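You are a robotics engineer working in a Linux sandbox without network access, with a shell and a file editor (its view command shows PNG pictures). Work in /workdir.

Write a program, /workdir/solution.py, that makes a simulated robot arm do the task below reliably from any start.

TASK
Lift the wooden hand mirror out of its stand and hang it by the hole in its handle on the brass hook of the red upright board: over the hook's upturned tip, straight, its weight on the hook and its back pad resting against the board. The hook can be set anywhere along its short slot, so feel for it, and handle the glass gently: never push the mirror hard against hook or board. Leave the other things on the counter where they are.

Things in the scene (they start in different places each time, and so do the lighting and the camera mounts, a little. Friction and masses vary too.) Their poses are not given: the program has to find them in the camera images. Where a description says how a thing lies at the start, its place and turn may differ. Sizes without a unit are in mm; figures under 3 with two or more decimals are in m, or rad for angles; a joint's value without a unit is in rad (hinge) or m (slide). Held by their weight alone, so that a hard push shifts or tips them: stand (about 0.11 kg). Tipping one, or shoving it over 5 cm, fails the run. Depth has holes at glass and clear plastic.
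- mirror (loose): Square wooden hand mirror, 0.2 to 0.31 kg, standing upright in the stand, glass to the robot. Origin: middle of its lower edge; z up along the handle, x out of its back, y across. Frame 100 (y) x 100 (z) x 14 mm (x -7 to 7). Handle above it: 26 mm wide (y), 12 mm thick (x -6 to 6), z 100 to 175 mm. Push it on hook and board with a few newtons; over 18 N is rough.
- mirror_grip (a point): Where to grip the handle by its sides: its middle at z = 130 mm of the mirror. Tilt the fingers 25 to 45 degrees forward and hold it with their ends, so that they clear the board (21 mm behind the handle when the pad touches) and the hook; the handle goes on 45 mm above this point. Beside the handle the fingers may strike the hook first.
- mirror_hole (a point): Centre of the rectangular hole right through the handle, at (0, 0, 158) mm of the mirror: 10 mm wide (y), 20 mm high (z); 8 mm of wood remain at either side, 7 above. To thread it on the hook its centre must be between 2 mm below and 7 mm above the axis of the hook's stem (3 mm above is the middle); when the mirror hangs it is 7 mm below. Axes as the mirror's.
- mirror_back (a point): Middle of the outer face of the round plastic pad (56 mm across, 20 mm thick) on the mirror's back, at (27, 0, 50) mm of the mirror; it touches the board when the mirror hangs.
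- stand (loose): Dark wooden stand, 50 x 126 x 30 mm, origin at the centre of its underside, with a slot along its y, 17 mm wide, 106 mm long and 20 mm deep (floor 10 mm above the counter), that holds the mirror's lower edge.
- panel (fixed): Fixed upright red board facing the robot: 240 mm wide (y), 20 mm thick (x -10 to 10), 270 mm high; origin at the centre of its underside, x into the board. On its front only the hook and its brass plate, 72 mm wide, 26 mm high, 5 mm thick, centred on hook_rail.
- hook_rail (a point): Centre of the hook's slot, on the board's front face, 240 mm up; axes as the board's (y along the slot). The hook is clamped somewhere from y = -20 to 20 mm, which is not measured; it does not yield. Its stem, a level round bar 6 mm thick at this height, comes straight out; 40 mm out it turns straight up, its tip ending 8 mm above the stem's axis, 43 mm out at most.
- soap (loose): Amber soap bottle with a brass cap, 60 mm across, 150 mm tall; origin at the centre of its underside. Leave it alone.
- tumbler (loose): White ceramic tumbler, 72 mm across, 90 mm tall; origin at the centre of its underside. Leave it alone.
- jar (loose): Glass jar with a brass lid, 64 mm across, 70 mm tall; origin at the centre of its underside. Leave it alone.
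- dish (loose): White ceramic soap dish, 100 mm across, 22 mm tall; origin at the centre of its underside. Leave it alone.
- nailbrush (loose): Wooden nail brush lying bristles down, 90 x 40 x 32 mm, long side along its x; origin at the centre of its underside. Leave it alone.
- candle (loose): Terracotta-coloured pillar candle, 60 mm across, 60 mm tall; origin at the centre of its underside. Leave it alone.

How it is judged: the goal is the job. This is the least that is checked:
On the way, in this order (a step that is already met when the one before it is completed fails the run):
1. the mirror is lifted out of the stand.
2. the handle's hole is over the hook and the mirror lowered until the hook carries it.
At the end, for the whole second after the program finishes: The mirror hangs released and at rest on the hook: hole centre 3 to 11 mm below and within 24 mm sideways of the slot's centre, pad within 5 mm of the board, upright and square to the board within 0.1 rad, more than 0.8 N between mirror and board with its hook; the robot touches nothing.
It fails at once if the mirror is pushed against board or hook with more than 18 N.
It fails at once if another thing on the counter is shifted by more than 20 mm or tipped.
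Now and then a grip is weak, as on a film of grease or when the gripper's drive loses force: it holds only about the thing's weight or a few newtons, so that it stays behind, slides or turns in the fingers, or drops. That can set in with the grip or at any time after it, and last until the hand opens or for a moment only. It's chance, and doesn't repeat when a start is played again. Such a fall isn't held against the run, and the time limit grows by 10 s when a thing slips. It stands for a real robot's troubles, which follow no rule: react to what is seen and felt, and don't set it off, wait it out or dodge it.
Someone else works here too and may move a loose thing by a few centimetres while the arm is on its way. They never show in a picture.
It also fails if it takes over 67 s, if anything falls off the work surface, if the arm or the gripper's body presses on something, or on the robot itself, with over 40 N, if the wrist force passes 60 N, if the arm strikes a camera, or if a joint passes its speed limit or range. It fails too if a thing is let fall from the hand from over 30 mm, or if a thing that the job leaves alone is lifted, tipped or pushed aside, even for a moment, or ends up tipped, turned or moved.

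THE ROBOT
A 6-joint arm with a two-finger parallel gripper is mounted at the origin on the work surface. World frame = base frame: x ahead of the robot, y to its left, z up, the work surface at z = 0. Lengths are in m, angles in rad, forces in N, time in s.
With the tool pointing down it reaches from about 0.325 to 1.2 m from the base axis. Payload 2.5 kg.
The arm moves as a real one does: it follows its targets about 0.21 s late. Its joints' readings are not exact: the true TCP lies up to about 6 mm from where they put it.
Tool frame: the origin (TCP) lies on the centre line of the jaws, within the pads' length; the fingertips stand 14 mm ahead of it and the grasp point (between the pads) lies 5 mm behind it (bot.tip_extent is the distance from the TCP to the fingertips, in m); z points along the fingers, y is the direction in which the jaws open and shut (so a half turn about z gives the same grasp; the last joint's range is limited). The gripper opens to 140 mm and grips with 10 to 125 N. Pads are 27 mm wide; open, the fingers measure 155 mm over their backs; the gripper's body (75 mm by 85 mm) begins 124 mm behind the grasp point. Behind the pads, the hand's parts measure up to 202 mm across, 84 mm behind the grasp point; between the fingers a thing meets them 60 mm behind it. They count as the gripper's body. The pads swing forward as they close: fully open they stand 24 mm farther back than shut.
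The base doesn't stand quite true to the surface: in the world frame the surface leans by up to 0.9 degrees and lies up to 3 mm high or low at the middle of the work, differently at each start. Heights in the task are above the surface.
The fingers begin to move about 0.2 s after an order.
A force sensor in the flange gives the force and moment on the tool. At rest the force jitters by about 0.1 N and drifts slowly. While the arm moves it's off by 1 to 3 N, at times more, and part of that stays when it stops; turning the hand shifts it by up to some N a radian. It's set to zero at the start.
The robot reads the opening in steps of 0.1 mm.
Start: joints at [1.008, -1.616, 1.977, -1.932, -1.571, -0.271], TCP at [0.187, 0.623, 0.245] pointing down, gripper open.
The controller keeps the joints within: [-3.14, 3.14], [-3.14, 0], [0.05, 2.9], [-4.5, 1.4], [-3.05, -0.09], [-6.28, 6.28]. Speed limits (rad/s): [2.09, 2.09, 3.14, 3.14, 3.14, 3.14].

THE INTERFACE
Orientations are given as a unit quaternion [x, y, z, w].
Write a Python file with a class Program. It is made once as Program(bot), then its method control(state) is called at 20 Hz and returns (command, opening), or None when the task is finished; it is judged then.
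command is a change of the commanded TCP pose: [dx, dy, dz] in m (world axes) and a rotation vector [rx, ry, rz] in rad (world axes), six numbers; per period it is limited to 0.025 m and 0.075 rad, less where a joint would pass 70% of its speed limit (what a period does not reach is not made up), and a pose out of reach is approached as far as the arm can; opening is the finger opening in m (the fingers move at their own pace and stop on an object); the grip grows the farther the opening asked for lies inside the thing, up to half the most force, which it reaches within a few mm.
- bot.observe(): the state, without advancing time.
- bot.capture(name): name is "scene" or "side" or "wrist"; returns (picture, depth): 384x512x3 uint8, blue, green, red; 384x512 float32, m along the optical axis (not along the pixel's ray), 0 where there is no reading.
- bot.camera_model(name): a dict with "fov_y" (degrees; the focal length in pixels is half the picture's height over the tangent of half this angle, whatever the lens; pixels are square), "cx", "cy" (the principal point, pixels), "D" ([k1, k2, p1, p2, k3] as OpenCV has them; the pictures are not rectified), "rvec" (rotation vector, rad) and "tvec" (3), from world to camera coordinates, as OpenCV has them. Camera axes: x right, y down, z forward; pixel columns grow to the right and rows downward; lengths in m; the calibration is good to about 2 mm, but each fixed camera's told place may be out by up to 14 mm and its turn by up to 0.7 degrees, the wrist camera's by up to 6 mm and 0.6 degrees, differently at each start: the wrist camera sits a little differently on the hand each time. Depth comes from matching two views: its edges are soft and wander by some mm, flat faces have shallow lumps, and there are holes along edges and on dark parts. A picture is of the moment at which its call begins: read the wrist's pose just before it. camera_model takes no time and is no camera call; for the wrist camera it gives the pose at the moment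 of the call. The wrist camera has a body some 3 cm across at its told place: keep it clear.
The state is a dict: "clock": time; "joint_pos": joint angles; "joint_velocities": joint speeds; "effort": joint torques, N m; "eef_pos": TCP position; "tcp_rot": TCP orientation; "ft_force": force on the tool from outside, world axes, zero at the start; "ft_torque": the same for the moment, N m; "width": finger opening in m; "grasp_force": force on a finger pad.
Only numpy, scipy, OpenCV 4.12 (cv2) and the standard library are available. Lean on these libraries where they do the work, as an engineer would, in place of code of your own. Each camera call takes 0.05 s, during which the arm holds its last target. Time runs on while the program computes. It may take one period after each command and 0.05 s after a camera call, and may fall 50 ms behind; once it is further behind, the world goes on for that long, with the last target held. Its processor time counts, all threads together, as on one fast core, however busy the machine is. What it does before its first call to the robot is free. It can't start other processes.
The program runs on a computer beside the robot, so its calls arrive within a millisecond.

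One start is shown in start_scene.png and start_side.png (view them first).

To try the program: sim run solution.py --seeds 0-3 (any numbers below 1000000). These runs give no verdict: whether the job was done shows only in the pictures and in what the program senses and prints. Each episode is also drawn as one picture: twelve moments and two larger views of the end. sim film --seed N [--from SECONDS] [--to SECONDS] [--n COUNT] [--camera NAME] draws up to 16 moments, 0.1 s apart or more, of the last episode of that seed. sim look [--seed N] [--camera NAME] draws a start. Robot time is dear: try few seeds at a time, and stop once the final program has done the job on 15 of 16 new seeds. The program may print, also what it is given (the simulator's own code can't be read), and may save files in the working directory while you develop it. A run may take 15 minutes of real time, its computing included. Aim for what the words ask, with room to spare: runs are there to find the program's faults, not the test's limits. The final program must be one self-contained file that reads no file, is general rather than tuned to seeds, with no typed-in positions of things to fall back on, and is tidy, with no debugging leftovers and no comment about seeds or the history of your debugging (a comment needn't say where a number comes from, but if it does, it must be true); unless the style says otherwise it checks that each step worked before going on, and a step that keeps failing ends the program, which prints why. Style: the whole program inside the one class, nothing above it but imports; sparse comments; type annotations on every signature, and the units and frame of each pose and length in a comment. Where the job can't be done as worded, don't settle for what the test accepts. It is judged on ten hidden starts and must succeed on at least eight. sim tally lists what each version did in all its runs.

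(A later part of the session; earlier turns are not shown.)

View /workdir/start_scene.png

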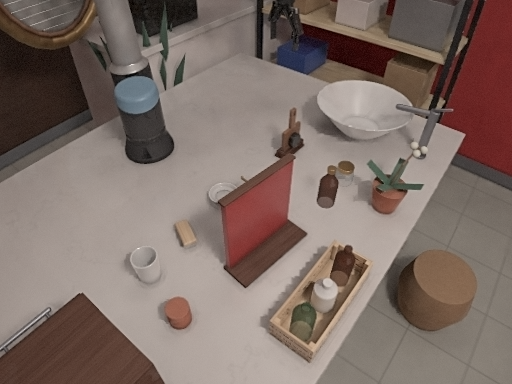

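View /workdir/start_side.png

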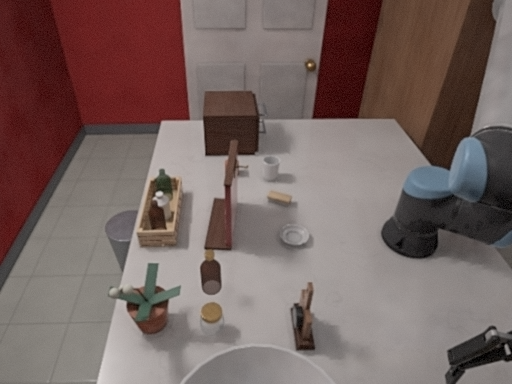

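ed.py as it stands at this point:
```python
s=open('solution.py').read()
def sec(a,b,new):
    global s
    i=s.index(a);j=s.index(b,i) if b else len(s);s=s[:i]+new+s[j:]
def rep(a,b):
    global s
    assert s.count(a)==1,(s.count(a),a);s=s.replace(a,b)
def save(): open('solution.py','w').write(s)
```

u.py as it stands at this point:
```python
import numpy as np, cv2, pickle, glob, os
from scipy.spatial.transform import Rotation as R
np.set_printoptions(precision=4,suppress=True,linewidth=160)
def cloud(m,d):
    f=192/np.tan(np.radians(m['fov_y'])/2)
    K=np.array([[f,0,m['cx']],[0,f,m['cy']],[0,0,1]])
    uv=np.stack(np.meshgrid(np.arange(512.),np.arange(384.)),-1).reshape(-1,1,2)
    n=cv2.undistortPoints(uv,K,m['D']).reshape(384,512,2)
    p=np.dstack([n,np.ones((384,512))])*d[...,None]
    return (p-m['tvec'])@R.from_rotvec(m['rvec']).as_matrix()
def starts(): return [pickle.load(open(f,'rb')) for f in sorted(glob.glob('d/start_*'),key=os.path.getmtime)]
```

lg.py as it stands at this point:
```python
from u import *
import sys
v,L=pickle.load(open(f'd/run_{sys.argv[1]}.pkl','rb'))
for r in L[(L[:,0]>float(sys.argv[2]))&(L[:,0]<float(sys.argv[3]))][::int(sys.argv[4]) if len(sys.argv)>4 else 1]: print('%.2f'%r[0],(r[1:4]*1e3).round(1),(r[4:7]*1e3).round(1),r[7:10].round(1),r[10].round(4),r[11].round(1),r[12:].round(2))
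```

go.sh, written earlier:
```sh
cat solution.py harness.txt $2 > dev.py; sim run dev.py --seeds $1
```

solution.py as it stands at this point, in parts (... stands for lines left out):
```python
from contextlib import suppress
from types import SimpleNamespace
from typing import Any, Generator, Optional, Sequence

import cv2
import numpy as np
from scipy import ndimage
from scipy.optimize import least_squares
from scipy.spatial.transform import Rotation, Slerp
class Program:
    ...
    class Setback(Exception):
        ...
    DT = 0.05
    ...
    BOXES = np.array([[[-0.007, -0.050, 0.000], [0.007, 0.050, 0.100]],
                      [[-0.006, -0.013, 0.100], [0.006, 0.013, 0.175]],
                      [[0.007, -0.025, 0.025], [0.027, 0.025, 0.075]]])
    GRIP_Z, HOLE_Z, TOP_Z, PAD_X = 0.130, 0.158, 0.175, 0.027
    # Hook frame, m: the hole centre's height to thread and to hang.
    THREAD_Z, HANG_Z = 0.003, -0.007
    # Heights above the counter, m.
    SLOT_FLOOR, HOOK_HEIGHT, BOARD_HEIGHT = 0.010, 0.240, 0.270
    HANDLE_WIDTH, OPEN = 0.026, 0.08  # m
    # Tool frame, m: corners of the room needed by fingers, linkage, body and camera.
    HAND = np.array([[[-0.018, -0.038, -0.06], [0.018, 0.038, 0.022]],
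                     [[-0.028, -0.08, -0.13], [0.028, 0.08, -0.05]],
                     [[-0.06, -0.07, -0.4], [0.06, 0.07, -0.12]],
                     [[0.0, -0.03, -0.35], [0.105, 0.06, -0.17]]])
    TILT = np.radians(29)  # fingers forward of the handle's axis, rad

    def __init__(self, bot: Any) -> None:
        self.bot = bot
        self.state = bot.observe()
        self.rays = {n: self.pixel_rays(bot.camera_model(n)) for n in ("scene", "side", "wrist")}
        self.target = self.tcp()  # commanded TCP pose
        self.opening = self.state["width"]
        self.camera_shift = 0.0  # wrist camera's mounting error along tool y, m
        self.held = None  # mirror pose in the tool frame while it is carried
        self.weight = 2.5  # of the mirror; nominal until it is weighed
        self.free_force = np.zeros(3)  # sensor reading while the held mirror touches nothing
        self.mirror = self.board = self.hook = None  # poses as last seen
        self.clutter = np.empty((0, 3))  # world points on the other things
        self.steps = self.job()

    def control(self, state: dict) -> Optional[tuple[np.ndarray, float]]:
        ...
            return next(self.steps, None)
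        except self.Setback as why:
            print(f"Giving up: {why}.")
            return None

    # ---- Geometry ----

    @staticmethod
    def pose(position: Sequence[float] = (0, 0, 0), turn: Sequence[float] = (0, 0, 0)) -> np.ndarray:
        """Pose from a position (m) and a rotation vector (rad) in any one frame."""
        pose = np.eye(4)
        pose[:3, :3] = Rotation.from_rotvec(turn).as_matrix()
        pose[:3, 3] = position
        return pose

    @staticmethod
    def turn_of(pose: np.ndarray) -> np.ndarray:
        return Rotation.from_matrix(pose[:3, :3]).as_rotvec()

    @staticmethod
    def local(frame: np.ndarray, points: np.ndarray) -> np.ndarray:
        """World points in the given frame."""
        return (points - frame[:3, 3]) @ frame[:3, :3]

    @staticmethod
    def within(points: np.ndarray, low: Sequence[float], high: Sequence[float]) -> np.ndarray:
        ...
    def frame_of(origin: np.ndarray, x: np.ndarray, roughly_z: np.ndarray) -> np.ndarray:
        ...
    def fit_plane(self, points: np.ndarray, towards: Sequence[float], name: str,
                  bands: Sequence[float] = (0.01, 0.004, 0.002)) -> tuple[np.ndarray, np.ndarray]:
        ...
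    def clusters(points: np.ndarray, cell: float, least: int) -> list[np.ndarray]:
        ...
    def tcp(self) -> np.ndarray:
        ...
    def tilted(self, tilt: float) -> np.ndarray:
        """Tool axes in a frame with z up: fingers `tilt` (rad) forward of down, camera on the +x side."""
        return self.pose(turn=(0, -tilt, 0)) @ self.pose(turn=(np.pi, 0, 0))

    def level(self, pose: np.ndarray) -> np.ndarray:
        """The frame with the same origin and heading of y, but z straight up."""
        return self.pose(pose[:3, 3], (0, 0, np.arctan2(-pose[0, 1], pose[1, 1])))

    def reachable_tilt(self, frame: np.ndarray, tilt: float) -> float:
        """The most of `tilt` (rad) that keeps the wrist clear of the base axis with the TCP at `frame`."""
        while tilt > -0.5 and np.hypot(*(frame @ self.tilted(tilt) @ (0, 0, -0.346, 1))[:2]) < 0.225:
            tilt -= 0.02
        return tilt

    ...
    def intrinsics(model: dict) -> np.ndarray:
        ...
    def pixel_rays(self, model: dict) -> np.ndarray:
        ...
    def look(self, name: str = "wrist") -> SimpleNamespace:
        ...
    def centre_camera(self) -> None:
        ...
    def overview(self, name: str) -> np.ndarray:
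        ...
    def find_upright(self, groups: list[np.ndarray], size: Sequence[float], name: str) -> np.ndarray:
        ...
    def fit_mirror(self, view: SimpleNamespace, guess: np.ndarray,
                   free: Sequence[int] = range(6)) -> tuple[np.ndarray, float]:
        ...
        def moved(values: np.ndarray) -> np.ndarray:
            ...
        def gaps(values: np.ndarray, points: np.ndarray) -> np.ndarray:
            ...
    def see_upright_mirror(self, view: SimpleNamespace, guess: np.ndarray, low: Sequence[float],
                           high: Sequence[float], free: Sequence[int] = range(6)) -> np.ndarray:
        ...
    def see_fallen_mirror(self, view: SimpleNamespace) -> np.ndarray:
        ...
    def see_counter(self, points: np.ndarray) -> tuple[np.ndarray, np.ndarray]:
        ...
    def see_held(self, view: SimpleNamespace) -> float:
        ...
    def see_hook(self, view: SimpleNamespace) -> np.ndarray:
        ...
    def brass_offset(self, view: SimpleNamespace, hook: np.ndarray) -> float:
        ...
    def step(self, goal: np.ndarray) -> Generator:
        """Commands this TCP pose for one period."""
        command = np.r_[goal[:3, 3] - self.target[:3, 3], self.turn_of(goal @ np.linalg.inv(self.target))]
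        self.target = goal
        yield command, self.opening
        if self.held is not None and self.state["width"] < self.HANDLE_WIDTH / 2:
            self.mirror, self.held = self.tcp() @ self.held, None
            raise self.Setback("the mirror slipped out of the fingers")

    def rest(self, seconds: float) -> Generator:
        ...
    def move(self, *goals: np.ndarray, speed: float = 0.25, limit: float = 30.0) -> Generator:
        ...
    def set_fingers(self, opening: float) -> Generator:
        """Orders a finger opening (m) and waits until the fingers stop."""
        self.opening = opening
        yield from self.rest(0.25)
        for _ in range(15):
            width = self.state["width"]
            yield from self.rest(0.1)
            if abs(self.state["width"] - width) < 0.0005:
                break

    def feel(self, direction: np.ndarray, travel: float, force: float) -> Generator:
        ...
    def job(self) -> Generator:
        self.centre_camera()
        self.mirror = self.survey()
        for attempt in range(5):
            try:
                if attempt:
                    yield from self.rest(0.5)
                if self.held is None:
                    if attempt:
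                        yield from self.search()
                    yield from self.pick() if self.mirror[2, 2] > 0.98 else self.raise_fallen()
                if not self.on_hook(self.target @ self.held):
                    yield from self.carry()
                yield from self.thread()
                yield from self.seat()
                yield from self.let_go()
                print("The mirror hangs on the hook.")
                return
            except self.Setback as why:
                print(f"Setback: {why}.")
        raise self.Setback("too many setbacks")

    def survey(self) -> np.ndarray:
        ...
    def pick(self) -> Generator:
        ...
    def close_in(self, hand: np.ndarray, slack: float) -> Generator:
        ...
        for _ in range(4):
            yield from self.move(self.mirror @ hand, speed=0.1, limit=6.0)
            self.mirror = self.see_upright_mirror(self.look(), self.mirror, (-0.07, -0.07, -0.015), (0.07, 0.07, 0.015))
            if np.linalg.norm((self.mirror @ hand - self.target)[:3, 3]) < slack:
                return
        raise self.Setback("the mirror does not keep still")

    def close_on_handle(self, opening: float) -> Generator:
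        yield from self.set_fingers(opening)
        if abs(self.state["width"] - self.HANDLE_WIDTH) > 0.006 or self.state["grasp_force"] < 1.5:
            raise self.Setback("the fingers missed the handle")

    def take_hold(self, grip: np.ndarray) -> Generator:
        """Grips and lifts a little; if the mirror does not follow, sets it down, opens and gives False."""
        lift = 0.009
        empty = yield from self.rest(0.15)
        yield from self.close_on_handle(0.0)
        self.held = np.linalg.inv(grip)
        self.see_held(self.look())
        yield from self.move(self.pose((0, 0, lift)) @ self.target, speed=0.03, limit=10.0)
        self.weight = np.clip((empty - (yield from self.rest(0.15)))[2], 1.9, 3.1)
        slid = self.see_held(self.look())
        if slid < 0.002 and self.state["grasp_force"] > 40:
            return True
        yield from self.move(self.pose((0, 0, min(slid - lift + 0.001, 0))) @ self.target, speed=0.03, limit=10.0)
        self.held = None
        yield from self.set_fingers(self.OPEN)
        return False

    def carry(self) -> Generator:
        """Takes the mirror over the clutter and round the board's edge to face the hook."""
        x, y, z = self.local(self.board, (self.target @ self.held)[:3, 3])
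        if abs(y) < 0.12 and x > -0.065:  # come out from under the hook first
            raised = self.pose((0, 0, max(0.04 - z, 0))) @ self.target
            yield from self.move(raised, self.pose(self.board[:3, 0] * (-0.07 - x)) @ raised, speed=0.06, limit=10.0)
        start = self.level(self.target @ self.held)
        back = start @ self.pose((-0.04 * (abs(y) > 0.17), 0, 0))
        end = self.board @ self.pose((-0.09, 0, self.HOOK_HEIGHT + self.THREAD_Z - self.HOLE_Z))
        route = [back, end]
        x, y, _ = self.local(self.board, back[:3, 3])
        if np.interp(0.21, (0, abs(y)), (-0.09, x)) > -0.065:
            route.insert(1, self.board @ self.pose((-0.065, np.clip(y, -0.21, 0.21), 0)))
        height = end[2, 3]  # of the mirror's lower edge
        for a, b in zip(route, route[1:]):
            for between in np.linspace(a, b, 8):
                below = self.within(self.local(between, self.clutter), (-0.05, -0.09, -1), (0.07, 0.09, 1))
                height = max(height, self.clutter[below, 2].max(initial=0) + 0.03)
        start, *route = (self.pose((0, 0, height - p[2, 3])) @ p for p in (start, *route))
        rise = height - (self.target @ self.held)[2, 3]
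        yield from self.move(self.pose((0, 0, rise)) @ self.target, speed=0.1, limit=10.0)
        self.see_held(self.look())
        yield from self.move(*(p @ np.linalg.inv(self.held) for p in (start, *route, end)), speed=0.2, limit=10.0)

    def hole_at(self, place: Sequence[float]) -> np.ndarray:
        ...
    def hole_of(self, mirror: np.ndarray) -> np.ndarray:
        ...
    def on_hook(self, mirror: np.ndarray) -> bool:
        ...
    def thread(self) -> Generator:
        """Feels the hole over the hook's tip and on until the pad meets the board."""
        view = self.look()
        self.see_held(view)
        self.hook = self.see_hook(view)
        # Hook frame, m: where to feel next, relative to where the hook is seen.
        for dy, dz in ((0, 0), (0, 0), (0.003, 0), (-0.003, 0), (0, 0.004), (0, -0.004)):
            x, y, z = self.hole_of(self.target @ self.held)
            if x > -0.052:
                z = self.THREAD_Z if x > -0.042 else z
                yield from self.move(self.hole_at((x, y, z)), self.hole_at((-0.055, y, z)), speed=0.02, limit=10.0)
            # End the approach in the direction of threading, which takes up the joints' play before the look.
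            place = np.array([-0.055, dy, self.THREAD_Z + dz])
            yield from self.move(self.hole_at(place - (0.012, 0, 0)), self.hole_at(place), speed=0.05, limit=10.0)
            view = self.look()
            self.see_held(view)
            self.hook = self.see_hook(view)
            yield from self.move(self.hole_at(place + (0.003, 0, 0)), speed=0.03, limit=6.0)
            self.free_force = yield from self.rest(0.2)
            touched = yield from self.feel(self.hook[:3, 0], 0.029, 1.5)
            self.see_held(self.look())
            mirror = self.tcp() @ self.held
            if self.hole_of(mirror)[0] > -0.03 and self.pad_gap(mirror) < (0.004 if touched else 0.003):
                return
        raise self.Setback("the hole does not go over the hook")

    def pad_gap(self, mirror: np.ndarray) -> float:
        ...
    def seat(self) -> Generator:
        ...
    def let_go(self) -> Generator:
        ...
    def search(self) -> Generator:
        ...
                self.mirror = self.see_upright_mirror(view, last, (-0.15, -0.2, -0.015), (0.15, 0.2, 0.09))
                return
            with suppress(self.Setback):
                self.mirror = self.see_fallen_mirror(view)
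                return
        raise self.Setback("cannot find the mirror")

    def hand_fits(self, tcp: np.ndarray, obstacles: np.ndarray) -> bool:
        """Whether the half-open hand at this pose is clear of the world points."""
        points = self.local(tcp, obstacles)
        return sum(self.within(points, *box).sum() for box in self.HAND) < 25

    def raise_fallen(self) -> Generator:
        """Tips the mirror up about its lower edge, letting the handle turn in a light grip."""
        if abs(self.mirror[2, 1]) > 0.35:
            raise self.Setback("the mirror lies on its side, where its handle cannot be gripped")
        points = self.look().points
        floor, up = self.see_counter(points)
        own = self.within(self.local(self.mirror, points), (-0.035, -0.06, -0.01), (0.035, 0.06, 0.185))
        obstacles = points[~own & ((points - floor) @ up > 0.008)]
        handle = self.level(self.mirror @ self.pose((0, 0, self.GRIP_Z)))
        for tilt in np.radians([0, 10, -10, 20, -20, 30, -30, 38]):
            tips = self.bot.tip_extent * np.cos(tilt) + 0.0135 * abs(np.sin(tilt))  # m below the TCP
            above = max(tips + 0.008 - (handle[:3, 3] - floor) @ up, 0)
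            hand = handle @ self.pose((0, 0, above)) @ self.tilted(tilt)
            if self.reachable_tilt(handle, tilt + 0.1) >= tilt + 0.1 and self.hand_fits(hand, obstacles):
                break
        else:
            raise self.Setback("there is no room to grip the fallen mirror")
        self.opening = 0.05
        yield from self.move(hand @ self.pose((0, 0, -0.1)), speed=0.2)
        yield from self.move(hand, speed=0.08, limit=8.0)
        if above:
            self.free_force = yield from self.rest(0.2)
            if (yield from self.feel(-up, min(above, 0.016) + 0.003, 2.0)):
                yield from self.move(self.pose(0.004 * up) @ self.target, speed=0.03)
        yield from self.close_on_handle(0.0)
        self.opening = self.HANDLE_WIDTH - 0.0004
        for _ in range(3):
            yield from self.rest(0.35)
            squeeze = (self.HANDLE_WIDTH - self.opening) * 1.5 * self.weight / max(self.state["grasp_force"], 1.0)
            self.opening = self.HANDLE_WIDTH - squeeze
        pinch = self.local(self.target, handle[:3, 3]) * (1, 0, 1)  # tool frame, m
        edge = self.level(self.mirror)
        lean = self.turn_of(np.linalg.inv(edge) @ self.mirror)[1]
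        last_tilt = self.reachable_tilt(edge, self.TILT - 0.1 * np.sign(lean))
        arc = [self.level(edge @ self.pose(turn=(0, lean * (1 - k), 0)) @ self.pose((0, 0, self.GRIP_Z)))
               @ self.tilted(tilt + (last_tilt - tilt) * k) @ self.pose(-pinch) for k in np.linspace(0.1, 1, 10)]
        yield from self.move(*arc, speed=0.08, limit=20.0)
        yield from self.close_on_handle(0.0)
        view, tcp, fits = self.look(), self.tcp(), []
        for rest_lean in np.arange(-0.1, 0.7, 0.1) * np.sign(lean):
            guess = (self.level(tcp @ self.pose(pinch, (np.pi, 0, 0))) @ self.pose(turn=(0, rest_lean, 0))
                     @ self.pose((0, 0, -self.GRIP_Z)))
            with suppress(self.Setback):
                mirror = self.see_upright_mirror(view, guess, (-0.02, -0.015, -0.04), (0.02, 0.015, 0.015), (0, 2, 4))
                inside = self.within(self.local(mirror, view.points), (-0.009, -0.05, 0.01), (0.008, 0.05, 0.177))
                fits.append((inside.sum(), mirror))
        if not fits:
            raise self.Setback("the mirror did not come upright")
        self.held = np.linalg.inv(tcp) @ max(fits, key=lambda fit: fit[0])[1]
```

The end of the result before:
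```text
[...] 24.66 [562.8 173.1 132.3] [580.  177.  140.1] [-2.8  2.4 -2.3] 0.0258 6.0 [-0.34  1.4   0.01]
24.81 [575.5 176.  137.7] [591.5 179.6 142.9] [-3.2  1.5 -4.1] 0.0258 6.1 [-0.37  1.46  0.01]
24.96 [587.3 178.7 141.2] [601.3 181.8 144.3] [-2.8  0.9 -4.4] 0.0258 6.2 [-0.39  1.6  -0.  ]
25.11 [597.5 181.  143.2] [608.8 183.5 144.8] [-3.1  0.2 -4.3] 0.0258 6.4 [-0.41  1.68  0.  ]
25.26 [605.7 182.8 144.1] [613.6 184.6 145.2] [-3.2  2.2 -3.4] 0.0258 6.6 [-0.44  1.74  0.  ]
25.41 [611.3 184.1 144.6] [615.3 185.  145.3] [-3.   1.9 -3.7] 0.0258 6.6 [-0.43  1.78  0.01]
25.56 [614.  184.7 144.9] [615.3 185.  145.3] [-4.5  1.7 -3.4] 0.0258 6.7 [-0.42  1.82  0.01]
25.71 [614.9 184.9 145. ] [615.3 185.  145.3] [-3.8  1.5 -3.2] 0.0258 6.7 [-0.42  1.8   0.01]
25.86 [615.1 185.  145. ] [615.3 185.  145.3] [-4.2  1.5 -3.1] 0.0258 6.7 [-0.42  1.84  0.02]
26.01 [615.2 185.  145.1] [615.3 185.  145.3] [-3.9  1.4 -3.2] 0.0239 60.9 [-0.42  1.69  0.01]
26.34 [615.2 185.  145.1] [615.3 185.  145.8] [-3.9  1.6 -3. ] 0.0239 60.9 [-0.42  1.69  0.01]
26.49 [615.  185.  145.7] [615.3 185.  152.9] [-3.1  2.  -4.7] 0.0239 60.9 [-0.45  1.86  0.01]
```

```bash
cd /workdir; python3 - <<'E'
from ed import *
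sec('    def hand_fits(',None,'''    def hand_fits(self, tcp: np.ndarray, obstacles: np.ndarray) -> bool:
        """Whether the half-open hand can reach this pose and is clear of the world points there."""
        points = self.local(tcp, obstacles)
        return self.in_reach(tcp) and sum(self.within(points, *box).sum() for box in self.HAND) < 4

    def plan_raising(self, lean: float) -> tuple[list[np.ndarray], list[np.ndarray], float]:
        """TCP poses down to the handle of a mirror leaning by `lean` (rad), and up again.

        Also gives how far (m) above the handle the way down ends, to spare the fingertips.
        """
        points = self.look().points
        floor, up = self.see_counter(points)
        own = self.within(self.local(self.mirror, points), (-0.035, -0.06, -0.01), (0.035, 0.06, 0.185))
        seen = points[~own & ((points - floor) @ up > 0.008)][::6]
        crest = seen[seen[:, 2] > self.BOARD_HEIGHT - 0.014][::3]
        obstacles = np.vstack([seen, *(crest - up * drop for drop in np.arange(0.03, 0.25, 0.03))])
        handle, edge = self.level(self.mirror @ self.pose((0, 0, self.GRIP_Z))), self.level(self.mirror)
        last_tilt = self.reachable_tilt(edge, self.TILT - 0.15 * np.sign(lean))
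        for aside, tilt in product((0, 0.05, -0.05), np.radians([0, 10, -10, 20, -20, 30, -30, 36, 42])):
            tips = self.bot.tip_extent * np.cos(tilt) + self.PAD_HALF * abs(np.sin(tilt))  # m below the TCP
            above = max(tips + 0.011 - (handle[:3, 3] - floor) @ up, 0)
            hand = handle @ self.pose((0, 0, above)) @ self.tilted(tilt)
            near = hand @ self.pose((0, 0, -0.07))
            down = [self.pose((0, 0, (0.33 - near[2, 3]) * k)) @ near for k in (1, 0.5, 0)] + [hand]
            arc = [self.level(edge @ self.pose((0, aside * min(2 * k, 1), 0), (0, lean * (1 - k), 0))
                              @ self.pose((0, 0, self.GRIP_Z))) @ self.tilted(tilt + (last_tilt - tilt) * k)
                   for k in np.linspace(0.125, 1, 8)]
            if all(self.hand_fits(tcp, obstacles) for tcp in down[::-1] + arc):
                return down, arc, above
        raise self.Setback("there is no room to grip the fallen mirror")

    def raise_fallen(self) -> Generator:
        """Tips the mirror up about its lower edge, letting the handle turn in a light grip."""
        if abs(self.mirror[2, 1]) > 0.35:
            raise self.Setback("the mirror lies on its side, where its handle cannot be gripped")
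        lean = self.turn_of(np.linalg.inv(self.level(self.mirror)) @ self.mirror)[1]
        down, arc, above = self.plan_raising(lean)
        self.opening = 0.05
        yield from self.move(*down[:-1], speed=0.2, limit=25.0)
        yield from self.move(down[-1], speed=0.07, limit=8.0)
        if above:
            self.free_force = yield from self.rest(0.2)
            if (yield from self.feel(-self.UP, min(above, 0.017), 2.0)):
                yield from self.move(self.pose(0.004 * self.UP) @ self.target, speed=0.03)
        yield from self.close_on_handle()
        pinch = self.local(self.target, (self.mirror @ (0, 0, self.GRIP_Z, 1))[:3]) * (1, 0, 1)  # tool frame, m
        self.opening = self.HANDLE_WIDTH - 0.0003
        yield from self.rest(0.35)
        self.squeeze = 1.1 * self.weight
        yield from self.move(*(tcp @ self.pose(-pinch) for tcp in arc), speed=0.08, limit=20.0)
        yield from self.close_on_handle()
        view, tcp, fits = self.look(), self.tcp(), []
        hanging = self.level(tcp @ self.pose(pinch, (np.pi, 0, 0)))
        for turn in np.arange(-0.1, 0.7, 0.1) * np.sign(lean):
            guess = hanging @ self.pose(turn=(0, turn, 0)) @ self.pose((0, 0, -self.GRIP_Z))
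            with suppress(self.Setback):
                mirror = self.see_upright_mirror(view, guess, (-0.02, -0.015, -0.04), (0.02, 0.015, 0.015), (0, 2, 4))
                points = self.local(mirror, view.points)
                inside = sum(self.within(points, low - 0.001, high + 0.001).sum() for low, high in self.BOXES)
                fits.append((inside, mirror))
        if not fits:
            raise self.Setback("the mirror did not come upright")
        self.held = np.linalg.inv(tcp) @ max(fits, key=lambda fit: fit[0])[1]

    def grip_will_do(self) -> bool:
        """Whether the hand's tilt is workable and its fingertips will clear the board."""
        grip = np.linalg.inv(self.held)
        tip = grip @ (self.PAD_HALF, 0, self.bot.tip_extent, 1)
        return tip[0] < self.PAD_X - 0.005 and 0.25 < np.arcsin(grip[0, 2]) < 0.65

    def stand_on_counter(self) -> Generator:
        """Stands the mirror on its lower edge on a free spot before the board, to be gripped afresh."""
        view = self.look()
        self.see_held(view)
        floor, up = self.see_counter(view.points)
        for x, y in product((-0.07, -0.05), (0, 0.04, -0.04, 0.08, -0.08, 0.12, -0.12)):
            spot = self.board @ self.pose((x, y, 0))
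            if not self.within(self.local(spot, self.clutter), (-0.03, -0.075, 0), (0.04, 0.075, 0.2)).any():
                break
        else:
            raise self.Setback("there is no room to set the mirror down")
        spot = self.frame_of(spot[:3, 3] - up * ((spot[:3, 3] - floor) @ up), np.cross(spot[:3, 1], up), up)
        yield from self.move(*(spot @ self.pose((0, 0, z)) @ np.linalg.inv(self.held) for z in (0.08, 0.005)),
                             speed=0.08, limit=8.0)
        self.free_force = yield from self.rest(0.2)
        if not (yield from self.feel(-up, 0.02, 1.5)):
            raise self.Setback("cannot feel the counter")
        self.mirror, self.held = self.tcp() @ self.held, None
        yield from self.set_fingers(self.OPEN)
''')
rep('''    def reachable_tilt(''','''    @staticmethod
    def in_reach(tcp: np.ndarray) -> bool:
        """Whether the wrist, 0.346 m behind the TCP, stays far enough from the base axis."""
        return np.hypot(*(tcp @ (0, 0, -0.346, 1))[:2]) > 0.22

    def reachable_tilt(''')
rep('''that keeps the wrist clear of the base axis with the TCP at `frame`."""''','''that is in reach with the TCP at `frame`."""''')
rep('np.hypot(*(frame @ self.tilted(tilt) @ (0, 0, -0.346, 1))[:2]) < 0.225','not self.in_reach(frame @ self.tilted(tilt))')
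rep('''    def close_on_handle(self, opening: float) -> Generator:
        yield from self.set_fingers(opening)
        if abs(self.state["width"] - self.HANDLE_WIDTH) > 0.006 or self.state["grasp_force"] < 1.5:''','''    def close_on_handle(self) -> Generator:
        yield from self.set_fingers(0.0)
        if abs(self.state["width"] - self.HANDLE_WIDTH) > 0.007:''')
rep('self.close_on_handle(0.0)','self.close_on_handle()')
rep('''        self.opening = opening
''','''        self.opening, self.squeeze = opening, None
''')
rep('''        self.target = goal
''','''        self.target = goal
        if self.squeeze is not None:
            self.opening += 6e-6 * (self.state["grasp_force"] - self.squeeze)
''')
rep('''        self.camera_shift = 0.0''','''        self.squeeze = None  # pad force to keep by adjusting the opening
        self.camera_shift = 0.0''')
rep('''                    yield from self.carry()
''','''                    yield from self.carry()
                    if not self.grip_will_do():
                        yield from self.stand_on_counter()
                        yield from self.pick()
                        yield from self.carry()
''')
rep('''speed=0.2, limit=10.0)

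''','''speed=0.2, limit=20.0)
        view = self.look()
        self.see_held(view)
        self.hook = self.see_hook(view)

''')
rep('''meets the board."""
        view = self.look()
        self.see_held(view)
        self.hook = self.see_hook(view)
''','''meets the board."""
''')
rep('''            self.hook = self.see_hook(view)
            yield''','''            with suppress(self.Setback):  # the handle may hide the hook from this close
                self.hook = self.see_hook(view)
            yield''')
rep('''    HANDLE_WIDTH, OPEN = 0.026, 0.08  # m
''','''    HANDLE_WIDTH = 0.026  # m
    OPEN, PAD_HALF = 0.08, 0.0135  # finger opening on approach and half a finger pad's width, m
''')
rep('    DT = 0.05\n','    DT = 0.05\n    UP = np.array([0.0, 0.0, 1.0])\n')
rep('from types','from itertools import product\nfrom types')
save()
E
sed -i 's|/97\*6|/97*3|' inj_drop.txt; sh go.sh 40-47 inj_drop.txt > o.txt; grep -v -e drawn -e print -e 'hook \[' o.txt | awk '!($2=="fit"||$2=="held")||($1>12)'
```

```text
seed 40: ran (38.6 s, 0.05 s of it while the program computed)
  peaks (forces smoothed over 0.04 s; joint_speed as a share of its limit): {'wrist_N': 5.71, 'joint_speed': 0.37}
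    tag 4327437
    6.10 GF 60.978892340044695 0.024304
    10.70 GF 0.0 0.026208
    Setback: the mirror slipped out of the fingers.
    14.90 fit [ 0.5669 -0.0666 -0.0045] [-0.0057  0.0445 -0.1369] 0.73
    15.85 fit [ 0.5678 -0.0668 -0.005 ] [-0.0108  0.0349 -0.135 ] 0.87
    17.15 fit [ 0.568  -0.0664 -0.0047] [-0.0106  0.0287 -0.1496] 0.88
    18.30 fit [ 0.5685 -0.0674 -0.0042] [-0.0113  0.0262 -0.1349] 0.89
    19.05 held [-0.0004  0.      0.1297] pitch -0.001 moved 0.0005 share 0.90
    19.15 GF 60.861403658673225 0.024191999999999998
    20.15 held [-0.0004  0.      0.1297] pitch -0.002 moved 0.0001 share 0.90
    21.60 held [-0.0005  0.      0.1298] pitch 0.003 moved 0.0003 share 0.90
    22.30 held [-0.0004  0.      0.1297] pitch -0.000 moved 0.0002 share 0.90
    23.65 held [-0.0005  0.      0.1298] pitch 0.003 moved 0.0002 share 0.90
    31.65 feel True [-0.0263  0.0001  0.0024] [-1.0681 -0.1057 -0.1291] w 3.10
    31.65 held [-0.      0.      0.1297] pitch -0.001 moved 0.0006 share 0.80
    34.75 feel True [-0.0268  0.     -0.007 ] [-1.9605 -0.138   2.5733] w 3.10
    34.90 held [-0.0002  0.      0.1298] pitch -0.002 moved 0.0001 share 0.75
    37.20 fit [ 0.6303 -0.0878  0.0694] [-0.0164  0.0303 -0.1372] 0.85
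    37.20 FINAL [-0.0265  0.0005 -0.0076] [-0.0059  0.0112 -0.0088] gap 0.0008
    The mirror hangs on the hook.
seed 41: ran (38.78 s, 0.17 s of it while the program computed)
  peaks (forces smoothed over 0.04 s; joint_speed as a share of its limit): {'wrist_N': 5.29, 'joint_speed': 0.44}
    tag 4215113
    5.95 GF 60.839698383933865 0.024191999999999998
    10.55 GF 0.24615889764390886 0.026096
    Setback: the mirror is not where it should be.
    Setback: the mirror slipped out of the fingers.
    14.85 fit [0.4967 0.0071 0.0025] [-0.0214  0.0161  0.0885] 0.73
    15.85 fit [0.4952 0.0076 0.0027] [-0.0224  0.0192  0.1107] 0.88
    17.10 fit [0.4952 0.0086 0.0032] [-0.0272  0.021   0.1022] 0.9
    18.25 fit [0.4956 0.0097 0.0039] [-0.0221  0.0184  0.095 ] 0.89
    19.00 held [-0.0003  0.      0.1294] pitch 0.002 moved 0.0006 share 0.91
    19.10 GF 60.86796575560584 0.024191999999999998
    20.10 held [-0.0003  0.      0.1294] pitch -0.007 moved 0.0002 share 0.91
    21.45 held [0.     0.     0.1295] pitch 0.001 moved 0.0001 share 0.92
    22.30 held [-0.0003  0.      0.1295] pitch -0.005 moved 0.0002 share 0.92
    23.75 held [-0.0002  0.      0.1294] pitch -0.002 moved 0.0001 share 0.90
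    31.85 feel True [-0.0261  0.0001  0.0024] [-1.2076 -0.4589 -0.1652] w 3.10
    31.85 held [0.0003 0.     0.1294] pitch -0.003 moved 0.0005 share 0.82
    34.90 feel True [-0.0265  0.0001 -0.007 ] [-1.3895 -0.8712  1.8635] w 3.10
    35.05 held [0.0001 0.     0.1296] pitch -0.005 moved 0.0002 share 0.78
    37.35 fit [ 0.5653 -0.0068  0.0784] [-0.0225  0.0219  0.108 ] 0.82
    37.35 FINAL [-0.0265  0.0011 -0.008 ] [0.0026 0.0112 0.0146] gap 0.0007
    The mirror hangs on the hook.
seed 42: ran (38.96 s, 0.11 s of it while the program computed)
  peaks (forces smoothed over 0.04 s; joint_speed as a share of its limit): {'wrist_N': 7.02, 'joint_speed': 0.49}
    tag 4509223
    6.31 GF 61.10592375323904 0.024191999999999998
    11.11 GF 0.0 0.026096
    Setback: the mirror is not where it should be.
    Setback: the mirror slipped out of the fingers.
    15.36 fit [ 0.4505 -0.1454 -0.0009] [-0.0061  0.0207  0.1145] 0.68
    16.36 fit [ 0.4493 -0.1439 -0.0013] [-0.0038  0.0056  0.1067] 0.85
    17.61 fit [ 0.4487 -0.1428 -0.0013] [-0.0025  0.0107  0.1157] 0.89
    18.76 fit [ 0.4482 -0.1426 -0.0011] [0.0003 0.0118 0.1211] 0.87
    19.51 held [0.0006 0.     0.1297] pitch 0.006 moved 0.0006 share 0.87
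    19.61 GF 60.87716643070081 0.024191999999999998
    20.61 held [0.0002 0.     0.1297] pitch 0.005 moved 0.0004 share 0.89
    22.01 held [0.0003 0.     0.1297] pitch 0.003 moved 0.0002 share 0.89
    22.86 held [0.0004 0.     0.1298] pitch 0.006 moved 0.0001 share 0.89
    24.06 held [0.0004 0.     0.1297] pitch 0.002 moved 0.0001 share 0.89
    32.01 feel True [-0.0264  0.0001  0.0025] [-1.9277 -0.0662 -0.4117] w 2.55
    32.01 held [0.0007 0.     0.1297] pitch 0.002 moved 0.0003 share 0.76
    35.16 feel True [-0.0267  0.     -0.0073] [-2.3275 -0.2298  1.9724] w 2.55
    35.31 held [0.0008 0.     0.1298] pitch 0.006 moved 0.0001 share 0.76
    37.61 fit [ 0.499  -0.1054  0.0739] [-0.0071  0.0107  0.0714] 0.86
    37.61 FINAL [-0.0263  0.0014 -0.0077] [-0.0064  0.0119  0.0082] gap 0.0006
    The mirror hangs on the hook.
seed 43: ran (42.54 s, 0.09 s of it while the program computed)
  peaks (forces smoothed over 0.04 s; joint_speed as a share of its limit): {'wrist_N': 6.1, 'joint_speed': 0.46}
    tag 4280858
    6.15 GF 60.860749719982124 0.024528
    10.10 GF 0.0 0.026096
    Setback: the mirror slipped out of the fingers.
    14.35 fit [ 0.5025 -0.0851  0.0033] [-0.0108  0.0211  0.0036] 0.77
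    15.45 fit [ 0.5033 -0.0854  0.0043] [-0.0162 -0.0032  0.0323] 0.89
    16.70 fit [ 0.5027 -0.0839  0.0042] [-0.0104 -0.0006  0.0221] 0.92
    17.85 fit [ 0.5014 -0.0838  0.0043] [-0.0143  0.0066  0.0366] 0.9
    18.60 held [0.0002 0.     0.1301] pitch 0.008 moved 0.0001 share 0.93
    18.70 GF 61.27915607168575 0.024528
    18.75 GF 44.34291064739227 0.024864
    18.80 GF 20.99865647032857 0.025536
    19.05 GF 60.916809308766915 0.024528
    19.70 held [0.0007 0.     0.1322] pitch 0.008 moved 0.0022 share 0.89
    The grip is weak; gripping again.
    21.65 fit [ 0.5014 -0.0836  0.0041] [-0.0122  0.0052  0.0287] 0.89
    22.40 held [0.0002 0.     0.1302] pitch 0.001 moved 0.0002 share 0.90
    23.50 held [0.0002 0.     0.1302] pitch 0.001 moved 0.0000 share 0.92
    24.85 held [0.0001 0.     0.1303] pitch -0.000 moved 0.0001 share 0.91
    26.15 held [0.0002 0.     0.1302] pitch 0.004 moved 0.0001 share 0.92
    27.55 held [0.0003 0.     0.1303] pitch 0.003 moved 0.0002 share 0.92
    35.50 feel True [-0.0266  0.0001  0.0025] [-1.625  -0.3524 -0.3954] w 3.09
    35.50 held [0.0006 0.     0.1303] pitch 0.004 moved 0.0003 share 0.82
    38.65 feel True [-0.0268  0.     -0.0073] [-1.8041 -0.6155  2.4299] w 3.09
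    38.80 held [0.0007 0.     0.1303] pitch 0.004 moved 0.0002 share 0.78
    41.10 fit [ 0.5674 -0.217   0.0799] [-0.0175  0.006   0.086 ] 0.84
    41.10 FINAL [-0.0271  0.0008 -0.0074] [-0.0049  0.0107 -0.0097] gap 0.0012
    The mirror hangs on the hook.
seed 44: ran (51.54 s, 0.39 s of it while the program computed)
  peaks (forces smoothed over 0.04 s; joint_speed as a share of its limit): {'wrist_N': 14.17, 'joint_speed': 0.43}
    tag 3904290
    6.01 GF 60.87592828520428 0.023856
    9.51 GF 0.0 0.026096
    Setback: the mirror slipped out of the fingers.
    13.76 fit [0.4357 0.1186 0.0314] [ 1.1421 -1.4626  1.0521] 0.25
    15.16 fit [ 0.6044 -0.102   0.0783] [0.0065 0.0798 0.1454] 0.34
    15.16 fit [0.4385 0.1157 0.0223] [ 1.0751 -1.4229  1.1379] 0.24
    17.03 fit [0.448  0.1217 0.0204] [ 0.9493 -1.45    1.0793] 0.26
    Setback: cannot find the mirror.
    20.48 fit [0.4414 0.1194 0.0254] [ 1.0656 -1.4355  1.0618] 0.21
    21.88 fit [ 0.6047 -0.1016  0.077 ] [-0.0157  0.071   0.1511] 0.36
    21.88 fit [0.447  0.1161 0.0218] [ 1.0056 -1.4553  1.083 ] 0.24
    23.75 fit [0.4476 0.1213 0.0203] [ 0.952  -1.4393  1.0882] 0.24
    Setback: cannot find the mirror.
    27.20 fit [0.4465 0.1177 0.0225] [ 0.9984 -1.449   1.0506] 0.23
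    28.60 fit [ 0.605  -0.1041  0.0779] [-0.0242  0.0718  0.1486] 0.35
    28.60 fit [0.4385 0.1181 0.0213] [ 1.0312 -1.4553  1.1437] 0.29
    30.46 fit [0.4317 0.1361 0.0037] [ 1.1077 -0.9706  1.4293] 0.81
    40.01 fit [ 0.4246  0.1809 -0.0024] [ 0.3983 -0.3474  1.6726] 0.76
    40.01 fit [ 0.4239  0.1809 -0.0024] [ 0.399  -0.348   1.6725] 0.75
    40.01 fit [ 0.4239  0.1807 -0.0023] [ 0.3985 -0.3476  1.6725] 0.74
    40.19 GF 60.859737095097444 0.02408
    41.59 held [ 0.021  -0.      0.1419] pitch -0.317 moved 0.0017 share 0.77
    45.34 held [ 0.0207 -0.      0.142 ] pitch -0.318 moved 0.0003 share 0.75
    45.39 held [ 0.0206 -0.      0.1419] pitch -0.315 moved 0.0002 share 0.78
    Setback: the hand met something on its way.
    48.04 held [ 0.0208 -0.      0.142 ] pitch -0.319 moved 0.0003 share 0.77
    48.79 held [ 0.0208 -0.      0.1418] pitch -0.318 moved 0.0002 share 0.78
    48.84 held [ 0.0207 -0.      0.1419] pitch -0.318 moved 0.0001 share 0.77
    Setback: the hand met something on its way.
    Giving up: too many setbacks.
seed 45: ran (17.01 s, 0.06 s of it while the program computed)
  peaks (forces smoothed over 0.04 s; joint_speed as a share of its limit): {'wrist_N': 4.83, 'joint_speed': 0.6}
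    tag 4201761
    6.41 GF 60.828150977431505 0.023968
    9.06 GF 0.1717356196604669 0.026096
    9.56 GF 61.76988937637361 0.02072
    Setback: the mirror is not where it should be.
    Setback: the mirror is not where it should be.
    Setback: the mirror is not where it should be.
    Setback: the mirror is not where it should be.
    Setback: the mirror is not where it should be.
    Giving up: too many setbacks.
seed 46: ran (29.29 s, 0.24 s of it while the program computed)
  peaks (forces smoothed over 0.04 s; joint_speed as a share of its limit): {'wrist_N': 2.89, 'joint_speed': 0.41}
    tag 4270289
    5.98 GF 60.8384759736623 0.024528
    10.03 GF 0.1446286914870143 0.026096
    Setback: the mirror slipped out of the fingers.
    14.28 fit [0.5372 0.0958 0.0238] [ 0.1024  1.5668 -0.116 ] 0.9
    Setback: there is no room to grip the fallen mirror.
    17.89 fit [ 0.6538 -0.0883  0.0816] [ 0.003  -0.026   0.0354] 0.9
    Setback: the mirror is not where it should be.
    22.49 fit [0.5314 0.0953 0.0231] [ 0.1144  1.5658 -0.1239] 0.89
    Setback: there is no room to grip the fallen mirror.
    26.44 fit [ 0.6527 -0.0888  0.0666] [-0.001  -0.0166  0.0468] 0.9
    Setback: the mirror is not where it should be.
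    Giving up: too many setbacks.
seed 47: ran (26.53 s, 0.28 s of it while the program computed)
  peaks (forces smoothed over 0.04 s; joint_speed as a share of its limit): {'wrist_N': 3.8, 'joint_speed': 0.58}
    tag 4181167
    6.50 GF 60.6309431232512 0.024752
    11.20 GF 0.7453724532388151 0.026208
    Setback: the mirror slipped out of the fingers.
    15.40 fit [ 0.6407 -0.0536  0.1058] [ 3.0118 -0.1139 -0.7213] 0.83
    Setback: there is no room to grip the fallen mirror.
    18.70 fit [ 0.6412 -0.0524  0.1085] [ 3.0122 -0.1137 -0.7111] 0.79
    Setback: there is no room to grip the fallen mirror.
    21.91 fit [ 0.6419 -0.0514  0.1091] [ 2.9897 -0.1014 -0.7135] 0.75
    Setback: there is no room to grip the fallen mirror.
    25.08 fit [ 0.6418 -0.0487  0.1089] [ 2.9043 -0.0716 -0.6925] 0.73
    Setback: there is no room to grip the fallen mirror.
    Giving up: too many setbacks.
8 run
```

```bash
cd /workdir; python3 - <<'E'
from u import *
I=[]
for t,ts in (('3904290',[13.7,30.4,40,45.3]),('4201761',[12]),('4270289',[14.2]),('4181167',[15.3])):
    v,L=pickle.load(open(f'd/run_{t}.pkl','rb'))
    for k in ts: I.append(min(v,key=lambda x:abs(x[1]-k))[2])
for s in (44,45):
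    f=sorted(glob.glob(f'pics/film_*_{s}.png'))[-1];I.append(cv2.resize(cv2.imread(f)[675:,600:],(512,384)))
cv2.imwrite('a.png',np.vstack([np.hstack(I[i:i+3]) for i in (0,3,6)]))
E
python3 lg.py 3904290 45.3 48 2; python3 lg.py 4201761 9 12 4
```

View /workdir/a.png

```text
45.34 [ 558.6 -135.4  226.6] [ 558.9 -135.7  226.9] [ 0.6 -3.1 -1.9] 0.0241 60.9 [-0.1   0.57 -0.03]
45.54 [ 558.7 -135.6  226.6] [ 560.1 -135.3  226.7] [ 0.4 -3.  -2. ] 0.0241 60.9 [-0.09  0.59 -0.03]
45.64 [ 559.2 -135.4  226.5] [ 563.5 -134.   226. ] [ 0.4 -3.4 -2. ] 0.0241 60.9 [-0.11  0.61 -0.02]
45.74 [ 561.  -134.8  226.2] [ 568.7 -132.1  224.9] [ 0.2 -2.9 -2.2] 0.0241 61.0 [-0.12  0.63 -0.02]
45.84 [ 564.4 -133.6  225.5] [ 575.5 -129.6  223.6] [ 0.6 -2.6 -1.7] 0.0241 61.0 [-0.1   0.62 -0.02]
45.94 [ 569.5 -131.8  224.5] [ 578.8 -128.5  218. ] [ 0.3 -3.  -1.1] 0.0241 61.0 [-0.07  0.61 -0.02]
46.04 [ 574.5 -130.   221.9] [ 578.8 -128.7  208.6] [ 1.  -3.6 -1.6] 0.0241 61.0 [ 0.01  0.44 -0.  ]
46.14 [ 577.3 -129.5  216.2] [ 578.8 -128.9  198.7] [ 0.7 -7.2  2.5] 0.0241 61.9 [-1.38  0.4  -0.32]
46.24 [ 578.5 -129.5  208.2] [ 578.7 -129.1  188.8] [ 0.8 -8.5  4.5] 0.0241 62.5 [-1.72  0.11 -0.41]
46.34 [ 578.7 -129.6  200.6] [ 578.1 -129.5  212.4] [  3.9 -10.7   1.5] 0.0241 63.6 [-2.49 -0.61 -0.56]
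46.44 [ 578.  -129.6  204.2] [ 578.1 -129.5  212.4] [  2.1 -11.1  -9.5] 0.0241 62.2 [-2.48  0.54 -0.59]
46.54 [ 577.9 -129.7  208.6] [ 578.1 -129.5  212.4] [ 0.9 -8.5 -6.7] 0.0241 61.6 [-1.62  0.64 -0.39]
46.64 [ 577.8 -129.7  210.7] [ 578.1 -129.5  212.4] [ 1.4 -7.7 -6.7] 0.0241 61.4 [-1.49  0.57 -0.35]
46.74 [ 577.8 -129.7  211.5] [ 578.1 -129.5  212.4] [ 1.8 -7.5 -6.9] 0.0241 61.5 [-1.49  0.53 -0.35]
46.84 [ 577.8 -129.7  211.8] [ 577.8 -129.7  211.7] [ 2.1 -8.  -6.9] 0.0241 61.5 [-1.57  0.42 -0.37]
46.94 [ 577.7 -129.7  211.9] [ 577.8 -129.7  211.7] [ 2.  -8.3 -6.9] 0.0241 61.5 [-1.56  0.42 -0.37]
47.04 [ 577.7 -129.7  211.9] [ 577.8 -129.7  211.7] [ 2.1 -8.3 -6.9] 0.0241 61.5 [-1.57  0.41 -0.37]
47.14 [ 577.7 -129.7  211.9] [ 577.8 -129.7  211.7] [ 2.  -8.3 -7.1] 0.0241 61.5 [-1.58  0.41 -0.36]
47.24 [ 577.7 -129.7  211.9] [ 577.8 -129.7  211.7] [ 2.5 -8.2 -7.1] 0.0241 61.5 [-1.58  0.4  -0.36]
47.34 [ 577.7 -129.7  211.9] [ 577.8 -129.7  212.3] [ 2.2 -8.2 -7. ] 0.0241 61.5 [-1.58  0.4  -0.37]
47.44 [ 577.7 -129.6  212.2] [ 577.8 -129.7  216.4] [ 2.1 -8.2 -7.2] 0.0241 61.6 [-1.64  0.45 -0.39]
47.54 [ 577.6 -129.6  213.9] [ 577.8 -129.7  222. ] [ 1.7 -7.8 -7.3] 0.0241 61.5 [-1.53  0.66 -0.36]
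47.64 [ 577.7 -129.6  217.7] [ 577.8 -129.7  226.1] [ 0.8 -6.8 -5.6] 0.0241 61.2 [-1.12  0.66 -0.26]
47.74 [ 577.8 -129.6  222.1] [ 577.8 -129.7  226.7] [ 0.5 -5.3 -3.5] 0.0241 61.1 [-0.57  0.6  -0.13]
47.84 [ 577.9 -129.5  225.1] [ 577.8 -129.7  226.7] [ 1.  -4.1 -2.6] 0.0241 61.1 [-0.3   0.58 -0.08]
47.94 [ 577.9 -129.5  226.4] [ 577.8 -129.7  226.7] [ 0.9 -4.4 -3.1] 0.0241 61.1 [-0.31  0.57 -0.09]
9.01 [472.  119.4 214.7] [462.8 118.5 215. ] [-2.5 -3.4 -2.2] 0.024 60.9 [0.18 1.4  0.08]
9.21 [459.7 118.8 215.2] [432.4 119.9 215. ] [-0.6 -2.7 -0.2] 0.0262 0.5 [0.38 1.07 0.18]
9.41 [439.2 112.3 215.2] [439.   80.5 215. ] [-3.4 -1.   1.6] 0.0262 1.0 [0.66 1.13 0.36]
9.61 [440.9  78.5 215.1] [449.4  32.3 215. ] [-2.2 -2.1  2.7] 0.0207 61.1 [0.55 0.78 0.3 ]
9.81 [450.2  32.3 214.6] [460.3 -18.6 215. ] [-1.9 -3.5  0.7] 0.0207 61.1 [0.39 1.14 0.18]
10.01 [460.9 -17.5 214.4] [470.9 -67.9 215. ] [-2.8 -3.7 -1.1] 0.0206 61.1 [-0.02  1.6   0.06]
10.21 [471.2 -66.  214.7] [ 480.2 -111.2  215. ] [-1.7 -4.2 -2.8] 0.0206 61.1 [-0.07  1.58  0.04]
10.41 [ 480.2 -108.9  214.9] [ 487.3 -144.4  215. ] [-2.9 -3.8 -2.4] 0.0206 61.1 [-0.16  1.56  0.04]
10.61 [ 486.9 -141.7  214.9] [ 491.3 -163.   215. ] [-0.9 -3.4 -2.8] 0.0206 61.1 [-0.21  1.56 -0.  ]
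10.81 [ 490.6 -159.9  214.8] [ 491.8 -165.4  215. ] [-2.6 -3.5 -2.1] 0.0206 61.1 [-0.24  1.56  0.01]
11.01 [ 491.5 -164.5  214.7] [ 491.8 -165.4  215. ] [-2.2 -3.7 -2. ] 0.0206 61.1 [-0.14  1.57  0.06]
11.26 [ 491.6 -165.2  214.7] [ 491.8 -165.4  215. ] [-2.5 -3.2 -1.9] 0.0206 61.1 [-0.13  1.58  0.07]
11.46 [ 491.7 -165.2  214.7] [ 491.8 -165.4  215. ] [-2.5 -3.2 -1.8] 0.0206 61.1 [-0.11  1.59  0.08]
11.66 [ 491.7 -165.2  214.7] [ 491.8 -165.4  215. ] [-2.4 -3.1 -1.8] 0.0206 61.1 [-0.12  1.58  0.07]
11.86 [ 491.7 -165.2  214.7] [ 491.8 -165.4  215. ] [-2.4 -3.1 -2.1] 0.0206 61.1 [-0.11  1.59  0.07]
```

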